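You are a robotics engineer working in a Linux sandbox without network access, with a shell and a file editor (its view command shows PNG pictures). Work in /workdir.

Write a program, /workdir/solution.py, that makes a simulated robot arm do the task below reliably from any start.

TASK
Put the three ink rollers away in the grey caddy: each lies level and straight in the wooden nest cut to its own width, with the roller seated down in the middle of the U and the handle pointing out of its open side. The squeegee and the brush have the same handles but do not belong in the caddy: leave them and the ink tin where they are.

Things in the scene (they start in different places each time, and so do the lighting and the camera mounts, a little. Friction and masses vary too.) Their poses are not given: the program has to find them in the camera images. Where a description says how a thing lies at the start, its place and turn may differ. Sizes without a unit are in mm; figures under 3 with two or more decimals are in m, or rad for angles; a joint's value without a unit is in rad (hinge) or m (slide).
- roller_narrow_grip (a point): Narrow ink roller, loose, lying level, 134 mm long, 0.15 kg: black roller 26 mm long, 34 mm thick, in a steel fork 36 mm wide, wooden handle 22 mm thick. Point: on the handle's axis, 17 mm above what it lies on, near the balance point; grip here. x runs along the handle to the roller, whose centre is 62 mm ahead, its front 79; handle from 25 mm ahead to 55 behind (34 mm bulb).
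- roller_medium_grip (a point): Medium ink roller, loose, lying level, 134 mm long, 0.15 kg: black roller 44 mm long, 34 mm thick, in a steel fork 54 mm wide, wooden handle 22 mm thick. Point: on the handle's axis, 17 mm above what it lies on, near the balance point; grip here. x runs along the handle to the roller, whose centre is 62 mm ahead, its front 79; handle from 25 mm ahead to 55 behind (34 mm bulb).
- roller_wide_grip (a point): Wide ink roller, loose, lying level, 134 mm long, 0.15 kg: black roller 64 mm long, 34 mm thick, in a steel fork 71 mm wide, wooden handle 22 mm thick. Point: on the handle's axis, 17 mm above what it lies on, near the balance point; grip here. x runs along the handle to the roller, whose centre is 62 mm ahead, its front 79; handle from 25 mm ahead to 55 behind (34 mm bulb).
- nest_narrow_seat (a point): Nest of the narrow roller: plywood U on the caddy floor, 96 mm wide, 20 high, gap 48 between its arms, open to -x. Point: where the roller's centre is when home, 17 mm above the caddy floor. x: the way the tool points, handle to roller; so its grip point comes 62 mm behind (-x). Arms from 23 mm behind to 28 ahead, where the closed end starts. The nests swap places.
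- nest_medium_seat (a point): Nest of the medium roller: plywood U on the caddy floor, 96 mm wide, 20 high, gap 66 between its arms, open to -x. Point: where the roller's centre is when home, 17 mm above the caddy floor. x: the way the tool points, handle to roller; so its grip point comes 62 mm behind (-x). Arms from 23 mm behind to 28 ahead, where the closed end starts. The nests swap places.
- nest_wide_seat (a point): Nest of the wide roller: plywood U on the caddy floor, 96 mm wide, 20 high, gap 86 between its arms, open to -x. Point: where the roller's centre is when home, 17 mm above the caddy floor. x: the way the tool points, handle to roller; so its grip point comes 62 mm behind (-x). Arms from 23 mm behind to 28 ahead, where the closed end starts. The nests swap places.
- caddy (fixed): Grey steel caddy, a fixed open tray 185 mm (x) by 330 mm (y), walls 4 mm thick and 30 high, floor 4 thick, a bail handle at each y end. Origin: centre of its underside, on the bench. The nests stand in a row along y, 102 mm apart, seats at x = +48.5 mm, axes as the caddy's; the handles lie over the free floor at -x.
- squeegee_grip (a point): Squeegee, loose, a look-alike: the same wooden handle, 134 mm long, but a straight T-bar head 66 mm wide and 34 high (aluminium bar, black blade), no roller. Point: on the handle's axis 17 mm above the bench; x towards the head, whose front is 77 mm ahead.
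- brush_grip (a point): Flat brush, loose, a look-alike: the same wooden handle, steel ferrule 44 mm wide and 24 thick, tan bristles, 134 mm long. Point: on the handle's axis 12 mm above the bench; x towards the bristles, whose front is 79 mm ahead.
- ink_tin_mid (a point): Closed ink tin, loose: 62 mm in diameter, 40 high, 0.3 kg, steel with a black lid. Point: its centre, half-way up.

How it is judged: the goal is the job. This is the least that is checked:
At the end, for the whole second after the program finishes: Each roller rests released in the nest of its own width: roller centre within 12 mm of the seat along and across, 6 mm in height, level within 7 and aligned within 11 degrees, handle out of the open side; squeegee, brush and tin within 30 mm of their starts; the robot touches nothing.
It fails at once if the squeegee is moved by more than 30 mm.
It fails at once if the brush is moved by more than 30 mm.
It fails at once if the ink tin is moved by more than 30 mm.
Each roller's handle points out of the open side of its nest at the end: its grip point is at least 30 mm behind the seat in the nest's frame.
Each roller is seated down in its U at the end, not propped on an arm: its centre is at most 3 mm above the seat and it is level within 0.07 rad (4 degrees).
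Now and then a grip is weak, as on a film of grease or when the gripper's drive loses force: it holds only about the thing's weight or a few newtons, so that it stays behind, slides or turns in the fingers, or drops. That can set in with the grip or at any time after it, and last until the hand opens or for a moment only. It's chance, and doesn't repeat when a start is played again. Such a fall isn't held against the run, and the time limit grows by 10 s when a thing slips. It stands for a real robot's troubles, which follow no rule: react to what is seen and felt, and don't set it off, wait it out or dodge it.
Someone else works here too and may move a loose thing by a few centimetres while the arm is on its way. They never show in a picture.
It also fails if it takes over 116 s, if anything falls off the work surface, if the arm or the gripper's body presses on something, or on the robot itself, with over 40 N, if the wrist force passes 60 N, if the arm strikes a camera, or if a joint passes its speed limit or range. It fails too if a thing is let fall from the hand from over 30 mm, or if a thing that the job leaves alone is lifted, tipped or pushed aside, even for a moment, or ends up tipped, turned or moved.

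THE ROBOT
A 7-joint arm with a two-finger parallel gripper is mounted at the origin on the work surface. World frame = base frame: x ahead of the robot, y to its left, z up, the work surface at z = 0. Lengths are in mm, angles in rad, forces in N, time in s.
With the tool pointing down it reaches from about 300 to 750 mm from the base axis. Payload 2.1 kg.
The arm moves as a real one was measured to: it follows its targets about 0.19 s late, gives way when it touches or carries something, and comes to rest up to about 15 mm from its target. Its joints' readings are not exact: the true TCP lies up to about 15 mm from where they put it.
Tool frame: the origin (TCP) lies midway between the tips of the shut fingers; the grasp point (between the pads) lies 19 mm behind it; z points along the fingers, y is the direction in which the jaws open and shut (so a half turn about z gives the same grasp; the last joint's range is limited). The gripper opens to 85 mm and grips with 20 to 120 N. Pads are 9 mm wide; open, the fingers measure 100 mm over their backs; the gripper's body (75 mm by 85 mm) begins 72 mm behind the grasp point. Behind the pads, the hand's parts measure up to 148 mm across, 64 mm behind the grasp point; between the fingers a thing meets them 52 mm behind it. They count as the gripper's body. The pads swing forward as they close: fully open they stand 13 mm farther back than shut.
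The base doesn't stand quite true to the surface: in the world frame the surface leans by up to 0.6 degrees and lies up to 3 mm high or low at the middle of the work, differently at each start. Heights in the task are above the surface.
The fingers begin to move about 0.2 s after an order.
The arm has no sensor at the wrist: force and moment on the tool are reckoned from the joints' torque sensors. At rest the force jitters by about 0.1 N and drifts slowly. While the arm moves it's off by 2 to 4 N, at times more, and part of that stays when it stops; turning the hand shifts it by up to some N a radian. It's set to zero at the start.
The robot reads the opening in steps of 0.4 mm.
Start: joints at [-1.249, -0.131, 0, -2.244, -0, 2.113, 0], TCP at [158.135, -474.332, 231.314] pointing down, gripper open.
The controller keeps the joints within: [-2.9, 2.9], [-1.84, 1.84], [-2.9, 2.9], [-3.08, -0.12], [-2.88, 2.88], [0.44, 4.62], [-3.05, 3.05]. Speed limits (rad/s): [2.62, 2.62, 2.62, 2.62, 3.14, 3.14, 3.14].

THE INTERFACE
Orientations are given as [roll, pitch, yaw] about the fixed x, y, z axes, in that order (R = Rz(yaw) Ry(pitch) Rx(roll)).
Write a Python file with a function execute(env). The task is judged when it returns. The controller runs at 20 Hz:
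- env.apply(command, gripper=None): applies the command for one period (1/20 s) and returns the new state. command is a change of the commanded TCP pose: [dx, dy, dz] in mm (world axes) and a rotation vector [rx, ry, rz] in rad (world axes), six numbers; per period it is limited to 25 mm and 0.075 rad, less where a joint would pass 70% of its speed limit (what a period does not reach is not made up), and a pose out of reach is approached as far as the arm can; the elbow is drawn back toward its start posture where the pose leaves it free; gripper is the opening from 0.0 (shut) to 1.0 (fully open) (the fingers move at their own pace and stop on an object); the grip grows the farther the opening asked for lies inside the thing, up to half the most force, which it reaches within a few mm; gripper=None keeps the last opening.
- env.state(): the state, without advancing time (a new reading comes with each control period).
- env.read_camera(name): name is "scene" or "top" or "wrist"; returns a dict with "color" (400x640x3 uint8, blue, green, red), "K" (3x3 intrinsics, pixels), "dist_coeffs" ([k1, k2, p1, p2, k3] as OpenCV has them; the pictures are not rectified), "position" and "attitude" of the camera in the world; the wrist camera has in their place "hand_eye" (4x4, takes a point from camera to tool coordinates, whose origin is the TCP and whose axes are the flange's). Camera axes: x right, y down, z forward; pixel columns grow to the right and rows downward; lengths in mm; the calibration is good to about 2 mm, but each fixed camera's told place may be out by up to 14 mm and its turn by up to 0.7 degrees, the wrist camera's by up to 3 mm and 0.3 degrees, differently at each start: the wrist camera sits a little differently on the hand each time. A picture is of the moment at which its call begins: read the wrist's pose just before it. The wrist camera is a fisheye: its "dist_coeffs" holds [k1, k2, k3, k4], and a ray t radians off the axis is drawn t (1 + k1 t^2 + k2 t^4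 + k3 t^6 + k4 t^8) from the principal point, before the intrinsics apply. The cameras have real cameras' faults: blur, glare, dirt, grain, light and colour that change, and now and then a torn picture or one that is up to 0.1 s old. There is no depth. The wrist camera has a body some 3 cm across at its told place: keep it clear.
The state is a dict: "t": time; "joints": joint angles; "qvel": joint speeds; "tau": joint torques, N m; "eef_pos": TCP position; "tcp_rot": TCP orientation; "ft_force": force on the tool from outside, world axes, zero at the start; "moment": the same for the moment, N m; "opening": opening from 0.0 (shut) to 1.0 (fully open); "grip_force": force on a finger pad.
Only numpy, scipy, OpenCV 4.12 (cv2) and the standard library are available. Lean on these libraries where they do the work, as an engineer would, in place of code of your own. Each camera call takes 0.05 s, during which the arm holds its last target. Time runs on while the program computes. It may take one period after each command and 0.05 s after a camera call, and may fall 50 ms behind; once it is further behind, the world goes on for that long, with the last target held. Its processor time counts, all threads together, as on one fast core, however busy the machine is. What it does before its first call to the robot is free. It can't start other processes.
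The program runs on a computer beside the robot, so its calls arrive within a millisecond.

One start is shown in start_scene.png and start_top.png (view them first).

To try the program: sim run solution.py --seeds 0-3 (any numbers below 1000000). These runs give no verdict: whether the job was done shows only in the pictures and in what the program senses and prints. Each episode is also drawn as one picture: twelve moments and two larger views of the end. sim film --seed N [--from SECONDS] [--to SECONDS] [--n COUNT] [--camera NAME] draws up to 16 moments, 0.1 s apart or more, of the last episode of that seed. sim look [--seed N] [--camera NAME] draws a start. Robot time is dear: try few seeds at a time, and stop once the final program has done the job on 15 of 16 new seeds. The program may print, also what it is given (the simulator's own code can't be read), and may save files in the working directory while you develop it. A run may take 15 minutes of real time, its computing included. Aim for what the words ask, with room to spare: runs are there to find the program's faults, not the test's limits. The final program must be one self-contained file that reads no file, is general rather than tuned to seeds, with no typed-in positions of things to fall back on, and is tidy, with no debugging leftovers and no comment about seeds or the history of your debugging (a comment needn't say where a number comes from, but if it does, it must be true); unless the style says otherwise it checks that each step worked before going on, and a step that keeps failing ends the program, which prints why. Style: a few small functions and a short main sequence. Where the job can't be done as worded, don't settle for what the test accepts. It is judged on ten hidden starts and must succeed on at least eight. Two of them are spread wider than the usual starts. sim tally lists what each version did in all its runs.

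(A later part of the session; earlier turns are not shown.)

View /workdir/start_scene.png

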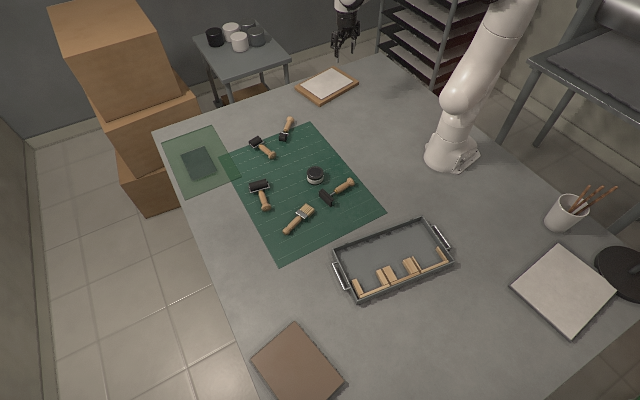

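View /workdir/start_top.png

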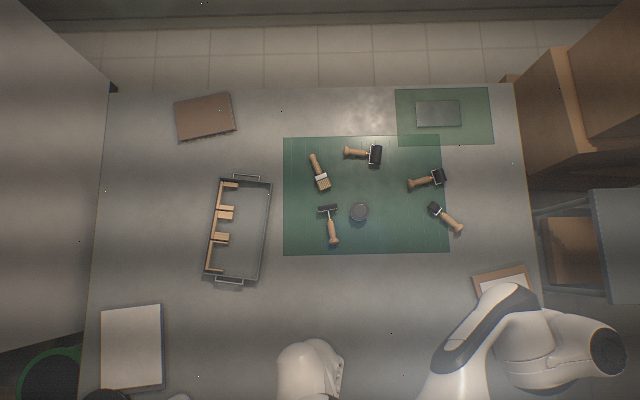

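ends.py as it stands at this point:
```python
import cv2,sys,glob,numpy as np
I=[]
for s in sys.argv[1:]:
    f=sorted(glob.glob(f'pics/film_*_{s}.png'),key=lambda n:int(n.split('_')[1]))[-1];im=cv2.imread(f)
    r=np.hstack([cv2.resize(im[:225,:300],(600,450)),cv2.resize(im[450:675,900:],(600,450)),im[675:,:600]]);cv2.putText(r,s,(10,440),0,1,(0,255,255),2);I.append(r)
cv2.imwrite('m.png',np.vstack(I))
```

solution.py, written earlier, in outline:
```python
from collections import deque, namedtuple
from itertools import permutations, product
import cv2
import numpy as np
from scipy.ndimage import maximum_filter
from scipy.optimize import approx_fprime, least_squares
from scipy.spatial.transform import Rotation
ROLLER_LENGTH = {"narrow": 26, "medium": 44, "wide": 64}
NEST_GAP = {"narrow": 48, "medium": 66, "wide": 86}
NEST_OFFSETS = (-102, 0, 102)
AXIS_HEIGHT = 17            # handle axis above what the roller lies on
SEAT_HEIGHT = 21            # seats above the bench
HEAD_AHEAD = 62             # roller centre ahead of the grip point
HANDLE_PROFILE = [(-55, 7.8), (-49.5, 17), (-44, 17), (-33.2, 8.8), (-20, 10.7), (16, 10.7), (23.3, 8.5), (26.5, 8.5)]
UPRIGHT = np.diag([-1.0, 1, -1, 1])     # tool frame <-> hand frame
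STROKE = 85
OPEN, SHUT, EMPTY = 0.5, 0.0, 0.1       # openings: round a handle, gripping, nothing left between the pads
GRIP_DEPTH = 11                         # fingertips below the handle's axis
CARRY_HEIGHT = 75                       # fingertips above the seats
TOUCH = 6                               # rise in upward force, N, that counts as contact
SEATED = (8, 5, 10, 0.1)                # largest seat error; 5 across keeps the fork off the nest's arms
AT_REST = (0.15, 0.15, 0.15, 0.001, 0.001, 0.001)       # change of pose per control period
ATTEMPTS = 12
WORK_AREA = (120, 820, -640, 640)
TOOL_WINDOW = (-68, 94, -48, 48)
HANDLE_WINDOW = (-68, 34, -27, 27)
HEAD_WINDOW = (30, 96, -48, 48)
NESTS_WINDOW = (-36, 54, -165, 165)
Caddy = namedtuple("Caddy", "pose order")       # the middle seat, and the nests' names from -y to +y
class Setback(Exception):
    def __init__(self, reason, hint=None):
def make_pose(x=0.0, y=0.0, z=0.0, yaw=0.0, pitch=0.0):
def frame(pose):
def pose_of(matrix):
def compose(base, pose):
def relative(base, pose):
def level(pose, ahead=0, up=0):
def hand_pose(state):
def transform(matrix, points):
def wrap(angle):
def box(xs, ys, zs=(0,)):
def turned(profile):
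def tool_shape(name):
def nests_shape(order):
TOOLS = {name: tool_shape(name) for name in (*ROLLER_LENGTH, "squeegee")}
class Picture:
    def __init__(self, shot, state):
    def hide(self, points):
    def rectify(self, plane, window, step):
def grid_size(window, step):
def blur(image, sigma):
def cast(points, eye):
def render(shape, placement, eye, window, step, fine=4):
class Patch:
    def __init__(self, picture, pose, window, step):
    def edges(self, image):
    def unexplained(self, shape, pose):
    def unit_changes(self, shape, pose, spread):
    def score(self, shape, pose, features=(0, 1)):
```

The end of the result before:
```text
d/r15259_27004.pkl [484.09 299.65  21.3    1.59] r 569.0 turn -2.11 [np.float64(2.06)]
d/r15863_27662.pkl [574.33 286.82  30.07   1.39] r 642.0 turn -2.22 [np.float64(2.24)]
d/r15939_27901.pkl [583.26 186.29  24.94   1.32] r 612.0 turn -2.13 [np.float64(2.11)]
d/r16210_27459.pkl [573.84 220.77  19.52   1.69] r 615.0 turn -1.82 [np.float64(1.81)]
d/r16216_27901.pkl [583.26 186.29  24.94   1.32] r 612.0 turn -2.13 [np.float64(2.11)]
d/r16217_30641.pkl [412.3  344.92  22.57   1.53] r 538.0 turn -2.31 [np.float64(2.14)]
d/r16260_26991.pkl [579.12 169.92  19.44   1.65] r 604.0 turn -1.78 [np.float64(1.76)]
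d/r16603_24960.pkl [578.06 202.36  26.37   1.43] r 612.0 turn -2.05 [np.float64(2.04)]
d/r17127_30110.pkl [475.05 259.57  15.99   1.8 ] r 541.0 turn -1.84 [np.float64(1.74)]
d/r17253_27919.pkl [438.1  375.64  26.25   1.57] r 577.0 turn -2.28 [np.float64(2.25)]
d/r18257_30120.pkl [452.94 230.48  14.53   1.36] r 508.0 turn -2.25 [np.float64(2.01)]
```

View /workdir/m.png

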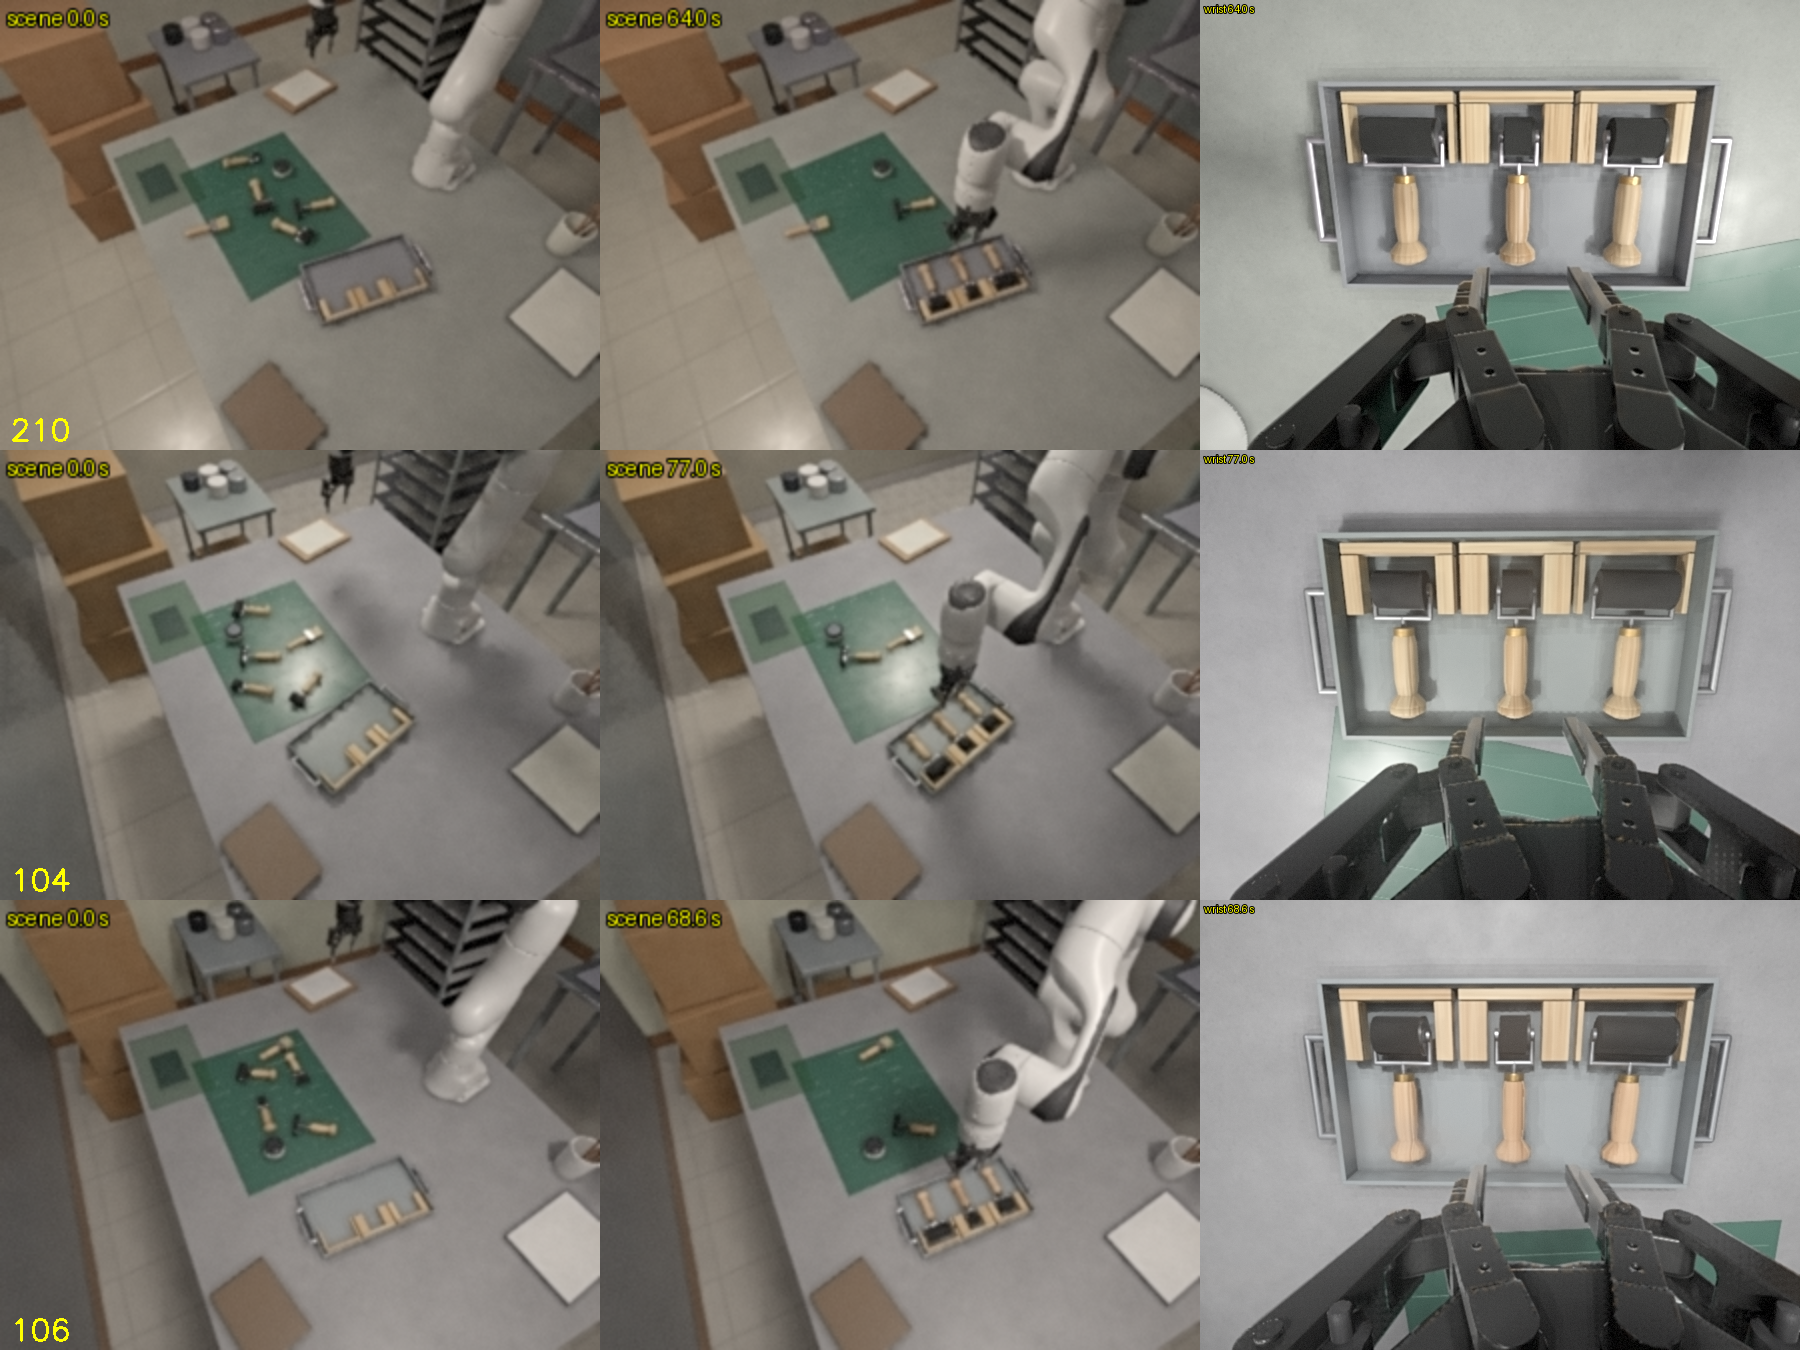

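```bash
cd /workdir && md5sum solution.py && sim run solution.py --seeds 300-303 2>&1 | grep -v drawn && python3 ends.py 300 301 302 303
```

View /workdir/m.png

```text
b34c77115c9bc3e29e2464d9ef887892  solution.py
seed 300: ran (63.63 s, 5.22 s of it while the program computed)
  peaks (forces smoothed over 0.04 s; joint_speed as a share of its limit): {'wrist_N': 9.07, 'joint_speed': 0.62}; upsets: ['roller_narrow was moved 15 mm at 9.1 s']
  printed:
     23.6 s: the wide roller is seated (-0.9 mm along, -1.4 mm across, -0.4 deg)
     41.6 s: the medium roller is seated (+0.6 mm along, -0.6 mm across, -0.6 deg)
     61.9 s: the narrow roller is seated (+1.8 mm along, +1.4 mm across, -0.5 deg)
     61.9 s: all three rollers are in their nests
seed 301: ran (63.26 s, 5.46 s of it while the program computed)
  peaks (forces smoothed over 0.04 s; joint_speed as a share of its limit): {'wrist_N': 6.82, 'joint_speed': 0.55}; upsets: ['roller_narrow was moved 23 mm at 2.8 s']
  printed:
     24.7 s: the wide roller is seated (-1.5 mm along, -1.7 mm across, -0.4 deg)
     41.5 s: the narrow roller is seated (-0.8 mm along, -0.8 mm across, -0.8 deg)
     61.5 s: the medium roller is seated (-1.1 mm along, +0.3 mm across, -0.8 deg)
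     61.5 s: all three rollers are in their nests
seed 302: ran (69.73 s, 5.53 s of it while the program computed)
  peaks (forces smoothed over 0.04 s; joint_speed as a share of its limit): {'wrist_N': 6.43, 'joint_speed': 0.62}; upsets: ['roller_narrow was moved 35 mm at 11.9 s']
  printed:
     29.1 s: the wide roller is seated (+0.1 mm along, +0.2 mm across, -0.5 deg)
     48.0 s: the medium roller is seated (+1.8 mm along, -1.8 mm across, -0.0 deg)
     68.0 s: the narrow roller is seated (+0.1 mm along, -4.5 mm across, -1.9 deg)
     68.0 s: all three rollers are in their nests
seed 303: ran (83.34 s, 6.84 s of it while the program computed)
  peaks (forces smoothed over 0.04 s; joint_speed as a share of its limit): {'wrist_N': 8.63, 'joint_speed': 0.48}
  printed:
     26.1 s: the narrow roller is seated (-0.2 mm along, -0.9 mm across, -0.4 deg)
     45.1 s: the wide roller is seated (+1.1 mm along, -1.2 mm across, -0.7 deg)
     64.7 s: the medium roller is not seated
     81.7 s: the medium roller is seated (+1.4 mm along, -2.5 mm across, -0.8 deg)
     81.7 s: all three rollers are in their nests
4 run
```

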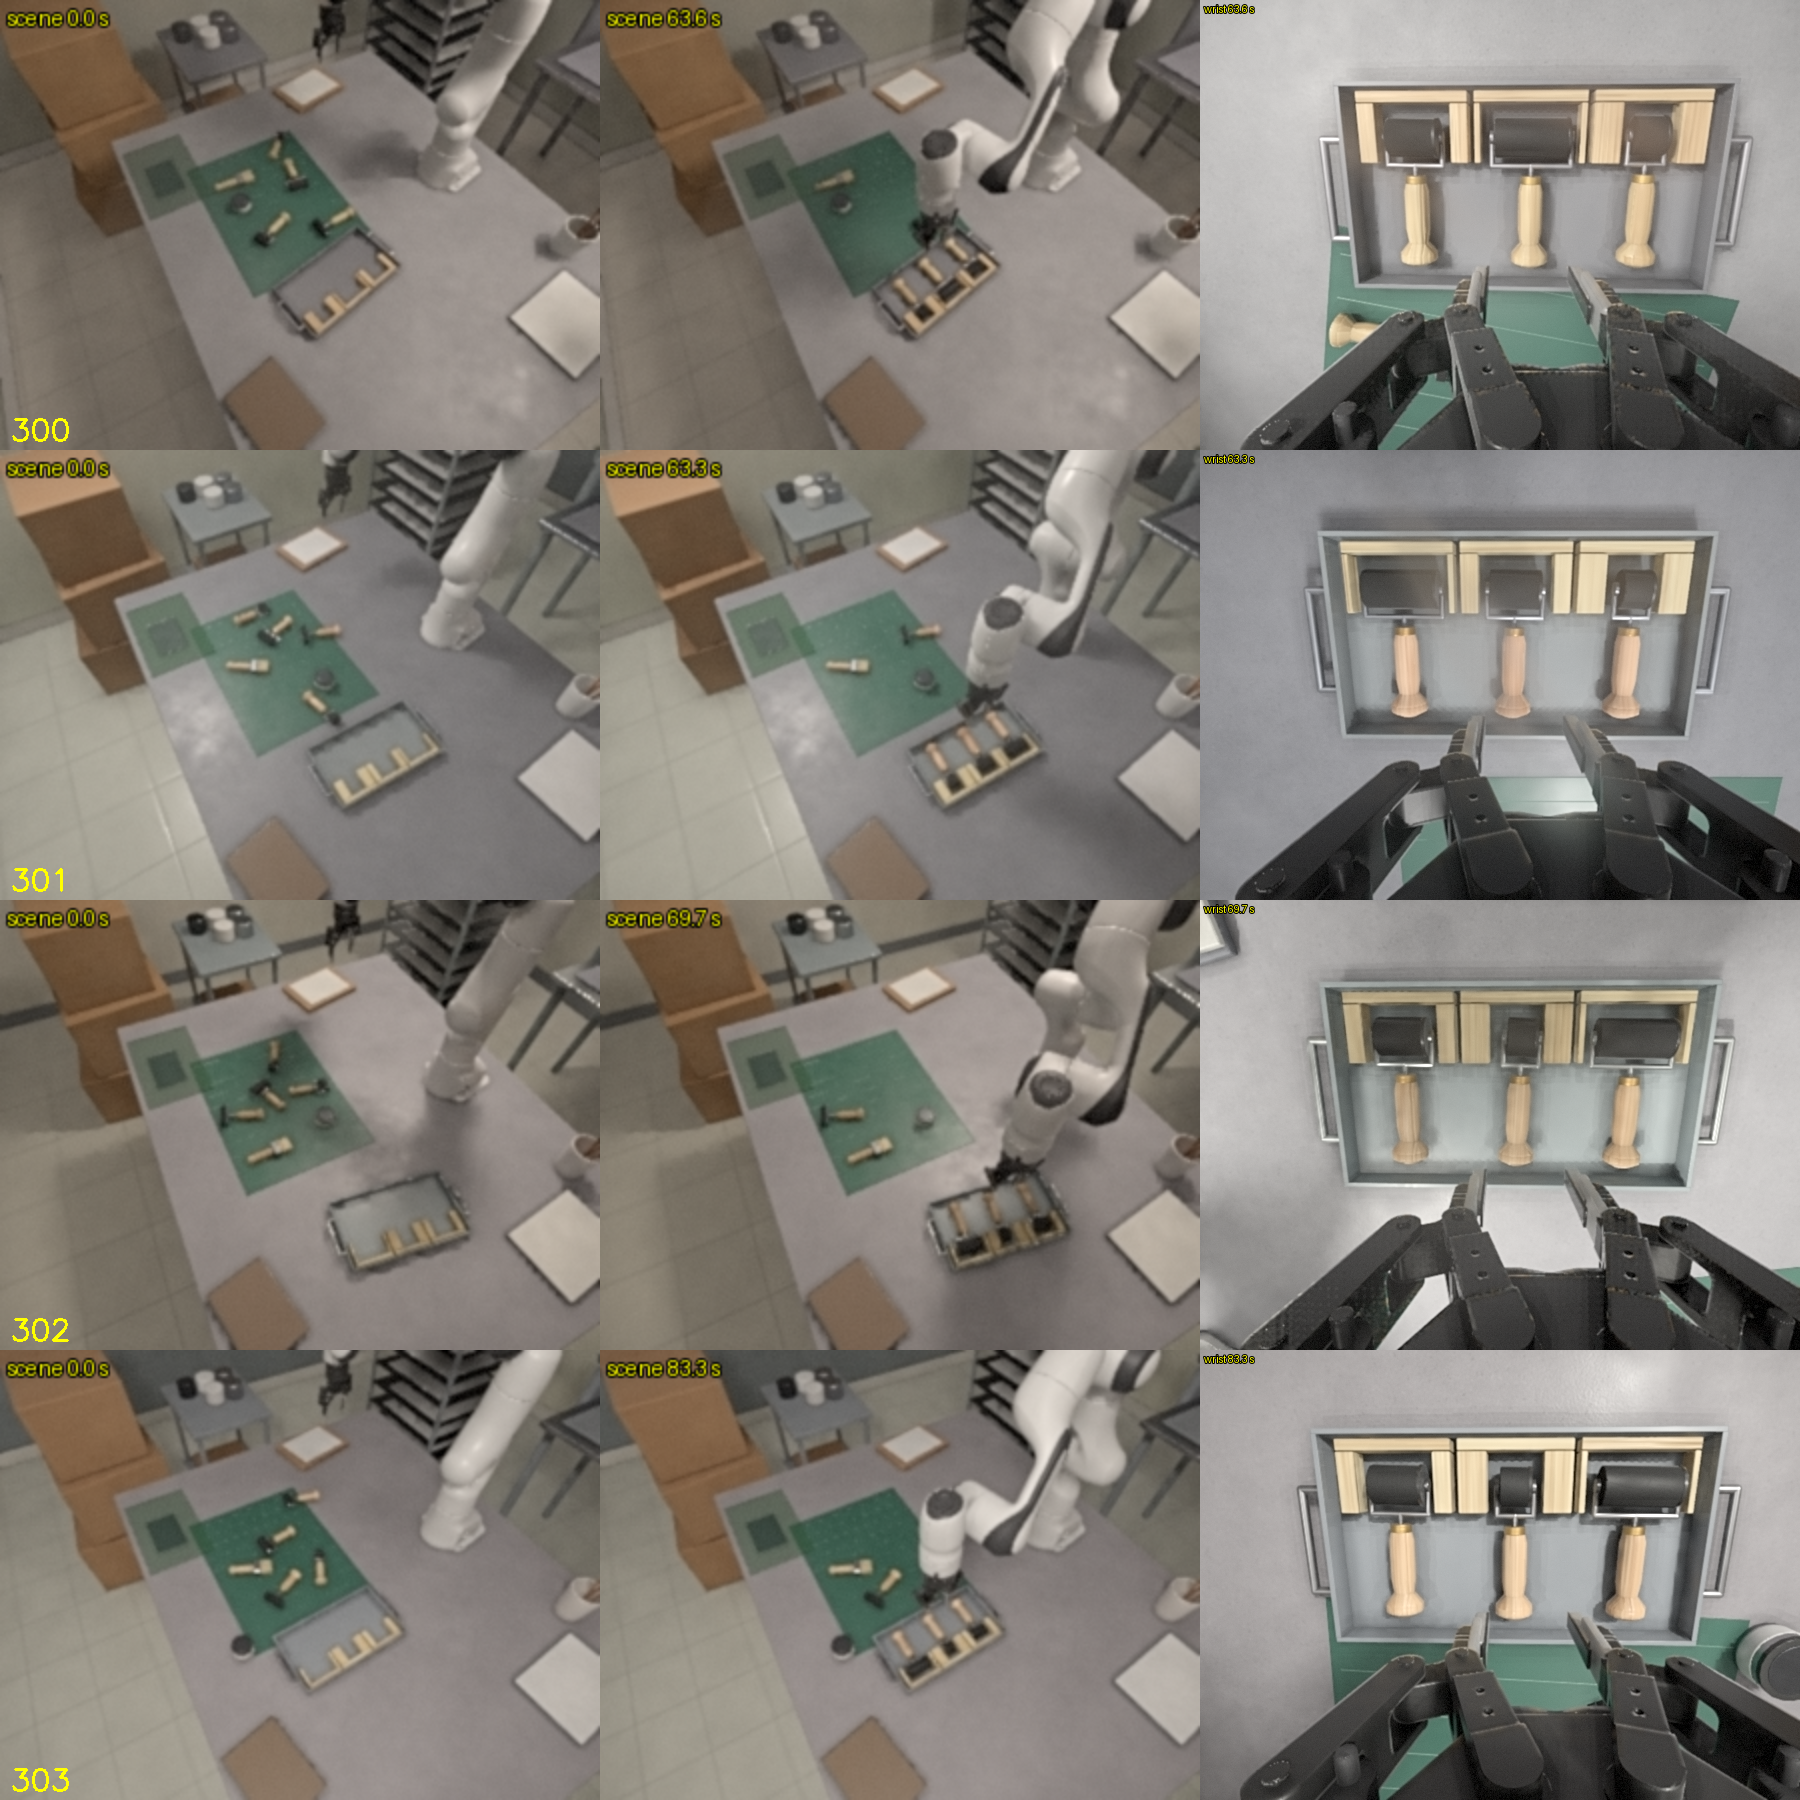

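```bash
cd /workdir && sim film --seed 303 --from 54 --to 65 --n 12 --camera wrist; sim film --seed 302 --from 57 --to 68 --n 12 --camera wrist
```

```text
picture: /workdir/pics/part_5_303.png
picture: /workdir/pics/part_6_302.png
```

View /workdir/pics/part_5_303.png

View /workdir/pics/part_6_302.png

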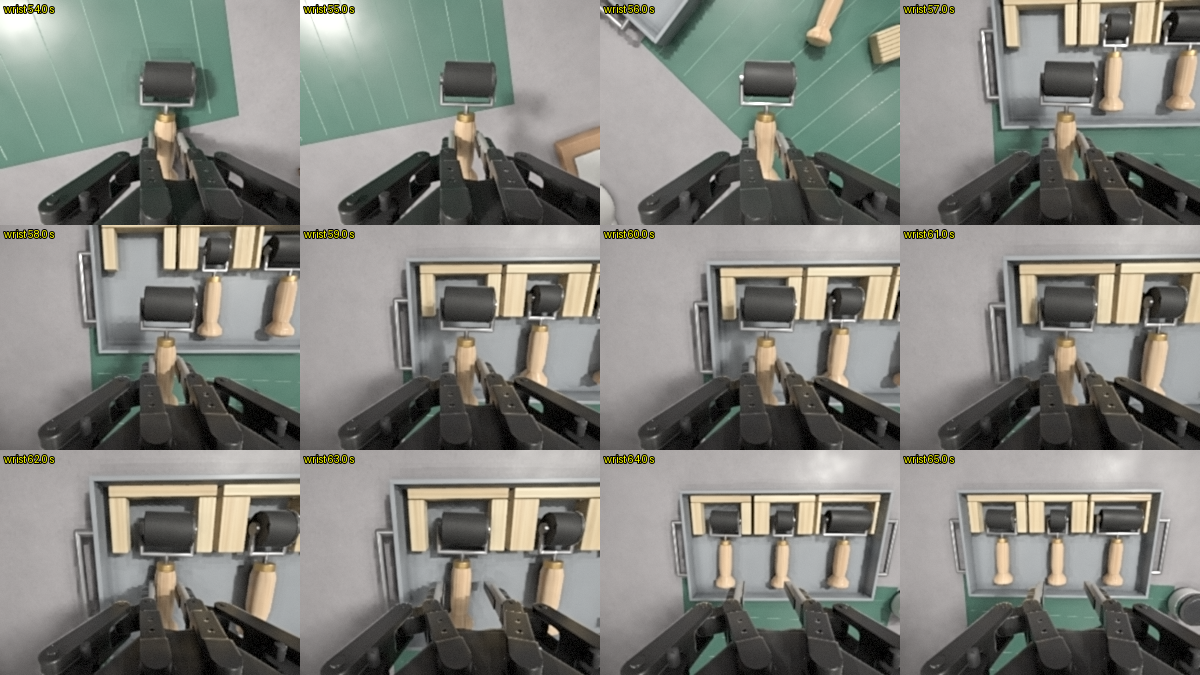

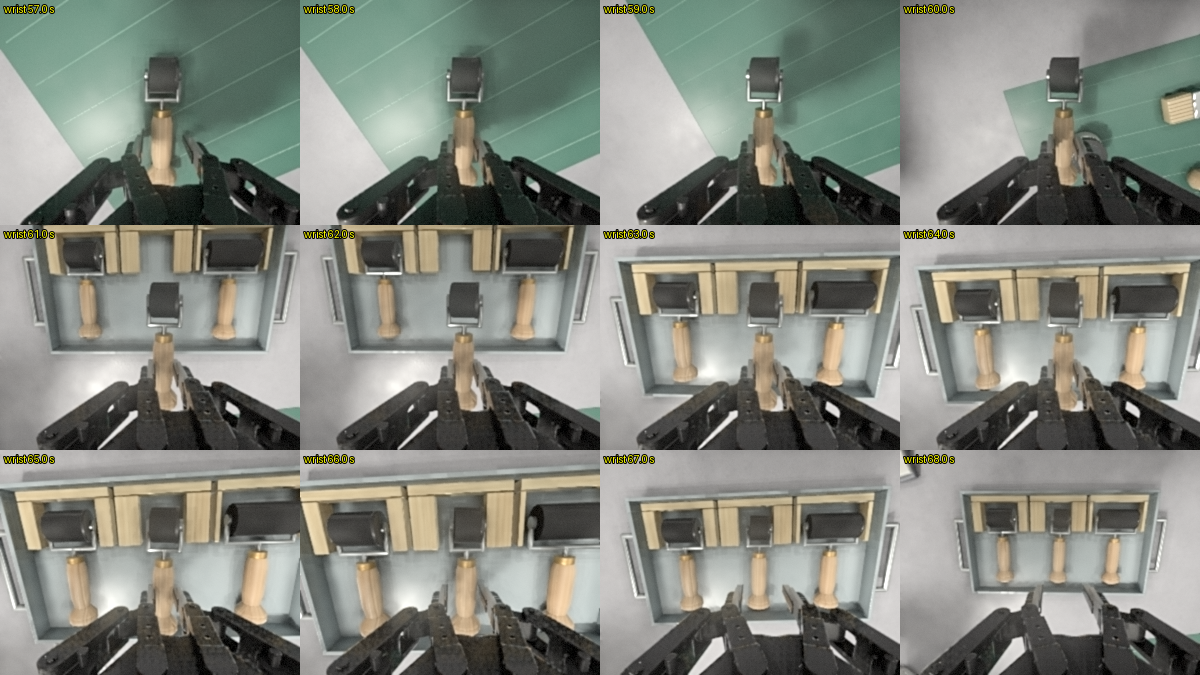

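```bash
cd /workdir && sed -i 's/_k\[0\]>=2/_k[0]>=3/' dbg.py && cat solution.py dbg.py recorder.py > dev.py && sim run dev.py --seeds 302,303 2>&1 | grep -v drawn
```

```text
seed 302: ran (72.6 s, 6.2 s of it while the program computed)
  peaks (forces smoothed over 0.04 s; joint_speed as a share of its limit): {'wrist_N': 11.06, 'joint_speed': 0.62}; upsets: ['roller_narrow was moved 35 mm at 12.1 s']
  printed:
      held [-3.36  0.   11.61 -0.   -0.01  0.  ] [-2.84 -1.71 11.29  0.01  0.01  0.  ]
      nests [438.07 377.06  21.27   1.43   0.01  -0.03] ('wide', 'narrow', 'medium')
      release 26.8417 [-0.13  0.43  1.98 -0.   -0.   -0.  ] [-3.14 -1.48  5.52] [-0.22  0.19  0.06]
      nests [440.29 378.84  23.79   1.43   0.01  -0.04] ('wide', 'narrow', 'medium')
      seat wide [ 0.22 -0.08  2.42 -0.01]
     29.9 s: the wide roller is seated (+0.2 mm along, -0.1 mm across, -0.6 deg)
      held [ 2.09  0.   13.28 -0.    0.03  0.  ] [ 2.02 -1.29 12.65  0.01  0.07  0.01]
      nests [436.29 383.91  27.11   1.43   0.    -0.04] ('wide', 'narrow', 'medium')
      release 46.5167 [ 1.97 -0.76 -7.96  0.   -0.01 -0.01] [-4.18 -4.81 25.25] [-0.72  0.26  0.03]
      nests [440.27 378.79  23.83   1.43   0.01  -0.04] ('wide', 'narrow', 'medium')
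      seat wide [-0.1  -0.79  1.23 -0.02]
      seat medium [ 1.   -3.65  1.03 -0.01]
     49.7 s: the medium roller is seated (+1.0 mm along, -3.6 mm across, -0.5 deg)
      held [ 2.94  0.   11.62  0.    0.03  0.  ] [ 2.92 -1.53 11.25  0.01  0.05  0.01]
      nests [437.4  380.64  24.07   1.43   0.01  -0.03] ('wide', 'narrow', 'medium')
      release 67.9917 [ 0.38 -0.65 -2.8  -0.   -0.   -0.  ] [-0.99 -2.13  1.76] [0.1  0.03 0.01]
      nests [440.58 378.58  23.82   1.43   0.01  -0.04] ('wide', 'narrow', 'medium')
      seat narrow [ 1.01 -2.    1.25 -0.02]
      seat wide [ 0.01 -0.78  1.15 -0.02]
      seat medium [ 1.22 -3.66  1.45 -0.01]
     70.8 s: the narrow roller is seated (+1.0 mm along, -2.0 mm across, -1.1 deg)
    d/r18840_27889.pkl
seed 303: stopped at 35.63 s: the program stopped with an error, or used up its computing time (35.63 s, 3.28 s of it while the program computed)
  peaks (forces smoothed over 0.04 s; joint_speed as a share of its limit): {'wrist_N': 6.61, 'joint_speed': 0.48}
  printed:
    Traceback (most recent call last):
      File "/workdir/dev.py", line 605, in execute
        put_away(arm, hints.pop(0), progress)
        ~~~~~~~~^^^^^^^^^^^^^^^^^^^^^^^^^^^^^
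      File "/workdir/dev.py", line 575, in put_away
        if not set_down(arm, name, gripped, progress.caddy, TOUCH):
               ~~~~~~~~^^^^^^^^^^^^^^^^^^^^^^^^^^^^^^^^^^^^^^^^^^^
      File "/workdir/dev.py", line 537, in set_down
        arm.rise(caddy.pose[2] + CARRY_HEIGHT)
        ~~~~~~~~^^^^^^^^^^^^^^^^^^^^^^^^^^^^^^
      File "/workdir/dev.py", line 410, in rise
        self.move(np.r_[self.goal[:2], height, self.goal[3:]])
        ~~~~~~~~~^^^^^^^^^^^^^^^^^^^^^^^^^^^^^^^^^^^^^^^^^^^^^
      File "/workdir/dev.py", line 405, in move
        self.step(start + way * u * u * (3 - 2 * u), opening, gain=0.15)
        ~~~~~~~~~^^^^^^^^^^^^^^^^^^^^^^^^^^^^^^^^^^^^^^^^^^^^^^^^^^^^^^^
      File "/workdir/dev.py", line 398, in step
        raise Setback("the roller slipped out of the hand", hand_pose(self.state))
    program.Setback: the roller slipped out of the hand
    
    During handling of the above exception, another exception occurred:
    
    Traceback (most recent call last):
      File "/workdir/dev.py", line 658, in execute
        try: _execute(_Env(env))
             ~~~~~~~~^^^^^^^^^^^
      File "/workdir/dev.py", line 639, in execute
        try:_ex0(env)
            ~~~~^^^^^
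      File "/workdir/dev.py", line 608, in execute
        let_go(arm, caddy)
        ~~~~~~^^^^^^^^^^^^
      File "/workdir/dev.py", line 625, in let_go
        if arm.holding: print('  release',arm.state['t'],relative(_H,hand_pose(arm.state)),arm.state['ft_force'],arm.state['moment']);arm.look()
                                                                                                                                      ~~~~~~~~^^
      File "/workdir/dev.py", line 432, in look
        self.step(self.goal, gain=0.4 if count < 4 else 0)
        ~~~~~~~~~^^^^^^^^^^^^^^^^^^^^^^^^^^^^^^^^^^^^^^^^^
      File "/workdir/dev.py", line 398, in step
        raise Setback("the roller slipped out of the hand", hand_pose(self.state))
    program.Setback: the roller slipped out of the hand
      held [-1.84  0.   11.69 -0.01  0.04  0.  ] [-0.93 -3.87 11.99  0.02  0.04  0.03]
      nests [529.27 210.65  21.86   1.63   0.01  -0.02] ('wide', 'narrow', 'medium')
      release 23.8167 [ 0.21 -2.1  -2.52 -0.   -0.   -0.01] [-2.83 -1.02  6.55] [0.13 0.37 0.26]
      nests [531.35 208.28  21.12   1.62   0.01  -0.03] ('wide', 'narrow', 'medium')
      seat narrow [-0.01 -1.84  0.47 -0.02]
     26.6 s: the narrow roller is seated (-0.0 mm along, -1.8 mm across, -1.4 deg)
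     35.6 s: the roller slipped out of the hand
      release 35.5833 [-408.77   28.92   22.18   -1.48   -0.01   -0.01] [-8.28  1.69 -1.24] [-0.02  0.48  0.42]
    d/r18772_29877.pkl
2 run
```

```bash
cd /workdir && cat > t13.py <<'E'
from solution import *
import pickle,glob,sys
from multiprocessing import Pool
np.set_printoptions(precision=3,suppress=True,linewidth=170)
def job(f):
    rec,log=pickle.load(open(f,'rb'));out=[f]
    r=find_nests(Picture(*rec[0]),WORK_AREA,[SEAT_HEIGHT],(3,2));r.pose[2]=21
    c=find_nests(Picture(*rec[1]),around(r.pose,230),SEAT_HEIGHT+np.array([-12,0,12]),(3,1.2))
    out.append(str(c.pose)+str(c.order)+' cam '+str((UPRIGHT@Picture(*rec[1]).hand_eye)[:3,3]))
    for i,x in enumerate(rec[2:],2):
        p=Picture(*x)
        if p.hand_eye is None: continue
        h=relative(c.pose,p.hand)
        if -90<h[0]<-40 and abs(h[1])<120 and abs(h[3])<.3:
            q=refit_nests(p,c).pose
            out.append('  %2d op %.2f hand %s nests %s'%(i,x[1]['opening'],relative(q,p.hand),relative(level(c.pose),q)))
    return out
if __name__=='__main__':
    for o in Pool(4).map(job,sorted(glob.glob('d/r*.pkl'))):print('\n'.join(o))
E
OMP_NUM_THREADS=1 python3 t13.py
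```

```text
d/r15259_27004.pkl
[508.383 273.536  24.476   1.584   0.005  -0.027]('wide', 'medium', 'narrow') cam [ 69.62   13.875 171.778]
  21 op 0.21 hand [-60.725  -3.648  70.045  -0.006  -0.009   0.023] nests [ 1.788  4.538 -0.277  0.004  0.01  -0.023]
  22 op 0.21 hand [-61.973  -5.219  27.73   -0.001  -0.013   0.02 ] nests [ 3.018  5.638 -0.4    0.007  0.013 -0.019]
  23 op 0.21 hand [-59.892  -4.269 -14.531   0.004  -0.009   0.046] nests [ 2.209  3.702  9.001  0.001  0.005 -0.05 ]
  24 op 0.55 hand [-59.516  -7.246 -10.02    0.001  -0.009   0.032] nests [ 2.86   4.408  6.016  0.004  0.003 -0.04 ]
  25 op 0.55 hand [-62.51   -0.417  72.11    0.004  -0.012   0.027] nests [ 1.942  4.549 -0.392  0.005  0.01  -0.021]
d/r15863_27662.pkl
[574.81  273.01   25.099   1.394   0.01   -0.034]('medium', 'wide', 'narrow') cam [ 69.62   13.872 171.778]
   6 op 0.21 hand [ -60.279 -110.512   35.243    0.      -0.013    0.032] nests [-1.451  2.627 -1.398  0.003  0.016 -0.031]
   7 op 0.50 hand [-78.696   3.477 121.22    0.006  -0.008   0.047] nests [-0.449  0.261  0.76  -0.     0.015 -0.034]
  12 op 0.21 hand [-64.813  92.727  39.352  -0.008  -0.009   0.041] nests [ 4.898  4.239  3.398  0.006  0.003 -0.04 ]
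  13 op 0.50 hand [-72.476  -6.205 116.532   0.002  -0.009   0.037] nests [-0.495  0.39   0.963  0.     0.014 -0.034]
  18 op 0.21 hand [-62.623  -8.942  38.689  -0.007  -0.015   0.024] nests [ 1.66   3.397  0.714  0.004  0.008 -0.033]
  19 op 0.50 hand [-73.442  -4.337 126.282  -0.009  -0.015   0.028] nests [-0.641 -0.004  1.041  0.     0.015 -0.032]
d/r15939_27901.pkl
[594.083 186.103  23.318   1.331   0.006  -0.036]('wide', 'narrow', 'medium') cam [ 69.62   13.875 171.778]
   6 op 0.21 hand [-62.282  -6.287  37.412  -0.032  -0.013   0.043] nests [ 1.838  2.424  0.859  0.003  0.009 -0.035]
   7 op 0.50 hand [-73.671  -5.309 126.315   0.004  -0.01    0.029] nests [-0.571 -0.082  0.638 -0.     0.012 -0.036]
  12 op 0.21 hand [-65.523  92.507  38.554  -0.012  -0.014   0.038] nests [ 5.535  3.032  2.93   0.005  0.01  -0.039]
  13 op 0.50 hand [-73.4    -7.061 116.198   0.005  -0.006   0.039] nests [-0.346  0.208  0.63  -0.     0.011 -0.036]
  18 op 0.21 hand [ -66.919 -110.677   37.304   -0.018   -0.004    0.029] nests [-1.003  1.804 -1.95   0.001  0.006 -0.028]
  20 op 0.21 hand [ -62.368 -109.821   39.375   -0.021   -0.012    0.02 ] nests [-1.108  1.807 -1.815  0.003  0.006 -0.024]
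  22 op 0.21 hand [ -62.27  -109.572   39.42    -0.021   -0.005    0.02 ] nests [-1.095  1.839 -1.858  0.001  0.004 -0.024]
  23 op 0.50 hand [-77.824   4.44  125.178   0.005  -0.006   0.052] nests [-0.49  -0.06   0.546 -0.001  0.011 -0.039]
  24 op 0.50 hand [ -82.921 -111.306  154.351    0.009   -0.003    0.032] nests [-4.55  -1.494 -1.996 -0.004  0.01  -0.033]
  25 op 0.50 hand [ -64.049 -109.8     56.393   -0.017   -0.014    0.037] nests [-1.771  1.28  -1.754  0.001  0.01  -0.034]
  26 op 0.50 hand [ -62.99  -106.079   -9.625   -0.018   -0.015    0.038] nests [ 0.1    3.478 -1.921  0.001  0.013 -0.038]
  28 op 0.21 hand [ -61.804 -111.078   38.995   -0.013   -0.012    0.009] nests [-0.968  1.915 -1.806  0.003  0.006 -0.023]
  30 op 0.21 hand [ -62.128 -109.624   39.618   -0.016   -0.009    0.021] nests [-1.116  1.778 -1.825  0.002  0.005 -0.025]
  32 op 0.21 hand [ -62.466 -109.008   39.452   -0.02    -0.008    0.021] nests [-1.074  1.849 -1.869  0.002  0.007 -0.025]
  33 op 0.50 hand [-77.505   4.533 125.508   0.005  -0.005   0.053] nests [-0.489 -0.082  0.337 -0.001  0.009 -0.039]
  34 op 0.50 hand [ -82.416 -111.816  154.578    0.016   -0.002    0.032] nests [-4.574 -1.363 -2.092 -0.004  0.009 -0.033]
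d/r16210_27459.pkl
[585.769 215.292  22.862   1.698   0.009  -0.029]('wide', 'narrow', 'medium') cam [ 69.62   13.873 171.778]
   6 op 0.21 hand [-70.586  -2.766  38.337  -0.015  -0.011   0.032] nests [ 2.463  2.145  1.033  0.004  0.015 -0.026]
   7 op 0.50 hand [-72.73   -2.398 124.942  -0.001  -0.017   0.024] nests [-0.577  0.225  0.786 -0.     0.019 -0.027]
  12 op 0.21 hand [-71.904  98.151  37.763   0.002  -0.019   0.025] nests [ 5.591  2.481  3.377  0.005  0.016 -0.031]
  13 op 0.50 hand [-73.712  -5.06  116.419  -0.001  -0.015   0.032] nests [-0.426  0.457  0.652  0.     0.018 -0.028]
  18 op 0.21 hand [ -71.046 -104.244   41.139   -0.01    -0.011    0.023] nests [ 0.129  1.705 -1.371  0.002  0.013 -0.019]
  19 op 0.50 hand [-75.79    7.341 123.029  -0.001  -0.012   0.035] nests [-0.387  0.375  0.546 -0.001  0.014 -0.027]
d/r16216_27901.pkl
[594.061 186.103  23.192   1.331   0.004  -0.038]('wide', 'narrow', 'medium') cam [ 69.62   13.875 171.778]
   6 op 0.21 hand [-61.573  -5.364  38.437  -0.034  -0.009   0.045] nests [ 1.82   2.511  0.938  0.003  0.005 -0.037]
   7 op 0.50 hand [-73.836  -3.887 126.141  -0.001  -0.008   0.032] nests [-0.457  0.024  0.639 -0.     0.01  -0.038]
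  12 op 0.21 hand [ -66.965 -108.976   43.943   -0.019   -0.005    0.028] nests [-1.215  1.347 -1.327  0.002  0.007 -0.027]
  13 op 0.50 hand [-78.748   5.105 124.471   0.002  -0.002   0.051] nests [-0.393  0.058  0.752 -0.001  0.008 -0.039]
  18 op 0.21 hand [-63.61   93.859  34.418  -0.012  -0.01    0.038] nests [ 5.681  3.555  3.227  0.005  0.006 -0.042]
  19 op 0.50 hand [-72.158  -5.387 117.4    -0.001  -0.001   0.041] nests [-0.262  0.31   0.681  0.     0.007 -0.038]
d/r16217_30641.pkl
[431.916 343.171  28.807   1.53    0.004  -0.027]('wide', 'medium', 'narrow') cam [ 69.62   13.875 171.778]
   6 op 0.21 hand [-65.562  98.664  34.032  -0.029  -0.007   0.035] nests [ 6.353  3.444  3.438  0.005  0.007 -0.027]
   7 op 0.50 hand [-72.711  -2.32  117.24    0.002   0.      0.031] nests [ 0.582 -0.09   0.803 -0.001  0.005 -0.027]
  12 op 0.21 hand [-60.735  -5.202  37.179  -0.02   -0.016   0.02 ] nests [ 2.532  2.43   1.282  0.004  0.008 -0.021]
  13 op 0.50 hand [-72.203  -1.656 127.86   -0.001  -0.01    0.017] nests [ 0.393 -0.615  0.668 -0.001  0.008 -0.023]
  18 op 0.21 hand [ -61.158 -106.394   44.622    0.001   -0.009    0.012] nests [-1.285  0.725  0.224  0.001  0.005 -0.02 ]
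  19 op 0.50 hand [-79.028   3.021 125.294   0.004   0.002   0.032] nests [ 0.526 -0.293  0.825 -0.002  0.006 -0.029]
d/r16260_26991.pkl
[598.308 161.398  22.703   1.664   0.008  -0.022]('narrow', 'wide', 'medium') cam [ 69.62   13.875 171.778]
   9 op 0.21 hand [-72.484  -3.459  40.079  -0.018  -0.011   0.023] nests [ 2.394  1.723  0.693  0.002  0.016 -0.017]
  10 op 0.50 hand [-72.072  -1.453 125.678   0.002  -0.013   0.014] nests [-0.819  0.149  0.568 -0.002  0.014 -0.017]
  17 op 0.22 hand [-72.027  98.725  34.984  -0.014  -0.013   0.035] nests [ 6.043  2.35   2.691  0.004  0.014 -0.027]
  18 op 0.50 hand [-73.239  -3.899 116.327  -0.001  -0.013   0.022] nests [-0.625  0.431  0.559 -0.001  0.014 -0.018]
  25 op 0.22 hand [ -65.395 -104.542   39.471   -0.03    -0.003    0.016] nests [-0.475  1.624 -0.806  0.001  0.012 -0.012]
  26 op 0.50 hand [-73.767   7.486 122.979  -0.003  -0.015   0.025] nests [-0.596  0.341  0.449 -0.001  0.015 -0.019]
d/r16603_24960.pkl
[592.119 194.398  27.095   1.427   0.005  -0.035]('medium', 'wide', 'narrow') cam [ 69.619  13.874 171.777]
   6 op 0.21 hand [-63.674   4.75   37.486   0.11   -0.011   0.039] nests [ 2.305  2.526  1.472  0.004  0.007 -0.035]
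   7 op 0.50 hand [-72.826  -4.974 125.59    0.005  -0.003   0.031] nests [-0.782  0.325  0.718 -0.001  0.008 -0.037]
   8 op 0.50 hand [-76.868  -5.594 183.162  -0.004  -0.004   0.029] nests [-3.015 -1.499  0.494 -0.004  0.007 -0.035]
   9 op 0.50 hand [-67.141  -2.047  53.988   0.111  -0.014   0.039] nests [ 1.615  2.328  1.189  0.002  0.011 -0.036]
  10 op 0.50 hand [-62.111   2.316 -10.198   0.119  -0.018   0.038] nests [ 3.515  4.358  2.036  0.004  0.009 -0.039]
  12 op 0.21 hand [-65.383  -5.44   37.503  -0.022  -0.012   0.022] nests [ 2.168  2.328  1.216  0.004  0.006 -0.03 ]
  13 op 0.50 hand [-73.42   -3.82  127.314  -0.004  -0.005   0.029] nests [-0.814  0.041  0.591 -0.     0.007 -0.035]
  17 op 0.20 hand [ -83.898 -116.256   41.48    -0.044    0.44     0.001] nests [ 1.396  1.104  0.682  0.029  0.014 -0.016]
  18 op 0.50 hand [-73.479  10.457 122.984   0.006  -0.007   0.039] nests [-0.262  0.35   0.985 -0.     0.008 -0.036]
  23 op 0.21 hand [-68.26   92.445  37.425  -0.045  -0.004   0.04 ] nests [ 5.873  3.788  3.978  0.004  0.003 -0.043]
  24 op 0.50 hand [-72.083  -5.176 118.005  -0.001  -0.004   0.038] nests [-0.639  0.422  0.45  -0.     0.008 -0.034]
d/r17127_30110.pkl
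[501.21  244.963  23.868   1.799   0.004  -0.03 ]('wide', 'narrow', 'medium') cam [ 69.62   13.873 171.779]
d/r17253_27919.pkl
[436.398 355.185  26.011   1.586   0.002  -0.025]('wide', 'narrow', 'medium') cam [ 69.62   13.875 171.779]
   6 op 0.21 hand [-63.53   -6.203  37.015  -0.008   0.003   0.03 ] nests [ 2.181  2.966  1.145  0.003  0.002 -0.023]
   7 op 0.21 hand [-60.487   1.419 -10.141  -0.001  -0.006   0.015] nests [ 3.412  4.223  2.379  0.005  0.005 -0.02 ]
   8 op 0.50 hand [-72.029  -1.697 126.637  -0.001  -0.004   0.02 ] nests [ 0.262  0.19   1.224 -0.     0.002 -0.026]
  13 op 0.21 hand [-64.957  94.154  34.51   -0.008  -0.003   0.043] nests [ 5.888  4.425  4.67   0.002  0.003 -0.033]
  14 op 0.21 hand [-59.21  103.33  -11.135   0.006  -0.005   0.032] nests [ 7.466  6.059  6.031  0.006  0.004 -0.039]
  15 op 0.50 hand [-71.608  -2.604 118.213   0.      0.003   0.029] nests [ 0.401  0.227  1.255 -0.     0.001 -0.024]
  20 op 0.21 hand [ -63.854 -107.955   42.773   -0.019    0.006    0.019] nests [-1.593  1.86  -1.428  0.003  0.001 -0.015]
  21 op 0.21 hand [ -62.392 -100.117   -8.223    0.001   -0.008    0.013] nests [-0.348  3.63  -0.951  0.005  0.007 -0.015]
  22 op 0.50 hand [-78.191   4.436 125.624   0.002   0.001   0.031] nests [ 0.356  0.154  1.268 -0.001  0.004 -0.025]
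d/r18257_30120.pkl
[465.656 244.515  21.057   1.372   0.01   -0.024]('medium', 'narrow', 'wide') cam [ 69.621  13.875 171.78 ]
   6 op 0.23 hand [ -69.028 -106.48    52.102   -0.01    -0.018    0.023] nests [-0.809  1.095 -1.328  0.003  0.017 -0.02 ]
   7 op 0.23 hand [ -60.692 -105.75   -13.979   -0.022   -0.233    0.002] nests [-0.332  3.795 -2.606  0.006  0.021 -0.016]
   8 op 0.50 hand [-82.365   0.8   123.584  -0.004  -0.012   0.026] nests [ 1.313 -0.343  1.009  0.     0.014 -0.026]
   9 op 0.50 hand [ -74.173 -104.536  174.236    0.002   -0.017    0.024] nests [-3.237 -2.886 -2.929 -0.004  0.02  -0.019]
  10 op 0.50 hand [ -63.682 -113.375   55.737    0.002   -0.017    0.02 ] nests [-1.024  1.025 -2.041  0.002  0.017 -0.016]
  11 op 0.50 hand [ -61.299 -110.216   -9.212   -0.006   -0.016    0.009] nests [ 0.139  2.77  -1.193  0.005  0.016 -0.01 ]
  13 op 0.22 hand [ -61.156 -107.89    44.558   -0.002   -0.025    0.008] nests [-0.54   1.467 -1.613  0.003  0.017 -0.013]
  14 op 0.22 hand [ -62.93  -100.746   -9.27    -0.123   -0.019    0.012] nests [ 0.205  3.324 -1.235  0.005  0.016 -0.013]
  15 op 0.50 hand [-79.649   3.258 125.39    0.002  -0.006   0.026] nests [ 1.619 -0.371  0.915 -0.001  0.014 -0.027]
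d/r18772_29877.pkl
[531.453 208.147  20.667   1.623   0.008  -0.025]('wide', 'narrow', 'medium') cam [ 69.621  13.873 171.779]
   6 op 0.21 hand [-66.043  -4.536  40.402  -0.007  -0.007   0.03 ] nests [ 2.614  2.238  1.199  0.003  0.01  -0.024]
   7 op 0.21 hand [-61.688   1.783 -12.186  -0.024  -0.011   0.012] nests [ 4.232  3.115  1.54   0.005  0.011 -0.019]
   8 op 0.50 hand [-73.901  -2.547 126.368   0.     -0.007   0.024] nests [ 0.139  0.097  0.453 -0.001  0.011 -0.029]
d/r18840_27889.pkl
[440.441 378.427  23.058   1.427   0.006  -0.034]('wide', 'narrow', 'medium') cam [ 69.62   13.872 171.778]
   6 op 0.21 hand [ -55.792 -107.375   39.266   -0.003   -0.008    0.028] nests [-1.877  1.621 -0.743  0.003  0.01  -0.027]
   7 op 0.21 hand [ -59.888 -101.067   -9.609   -0.011   -0.011    0.03 ] nests [-0.463  4.288 -1.353  0.004  0.009 -0.032]
   8 op 0.50 hand [-80.06    0.225 124.577  -0.001   0.001   0.046] nests [ 0.386  0.211  0.732 -0.001  0.005 -0.042]
  13 op 0.23 hand [-68.977  91.74   37.182  -0.013   0.002   0.044] nests [ 4.794  5.016  4.065  0.004  0.    -0.037]
  14 op 0.23 hand [-60.845 104.921 -25.072  -0.05   -0.012   0.025] nests [ 8.92   4.941 12.663  0.043  0.006 -0.033]
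  15 op 0.50 hand [-72.741  -2.746 118.021  -0.     -0.001   0.04 ] nests [ 0.348  0.157  0.862 -0.     0.007 -0.036]
  20 op 0.21 hand [-69.038  -8.126  39.526  -0.01    0.008   0.041] nests [ 1.753  3.418  0.993  0.004  0.003 -0.034]
  21 op 0.21 hand [-64.312   0.423 -10.321  -0.019  -0.006   0.022] nests [ 2.724  5.221  0.946  0.008  0.004 -0.024]
  22 op 0.50 hand [-73.271  -2.903 127.891   0.     -0.01    0.03 ] nests [ 0.128 -0.193  0.431 -0.001  0.006 -0.035]
```

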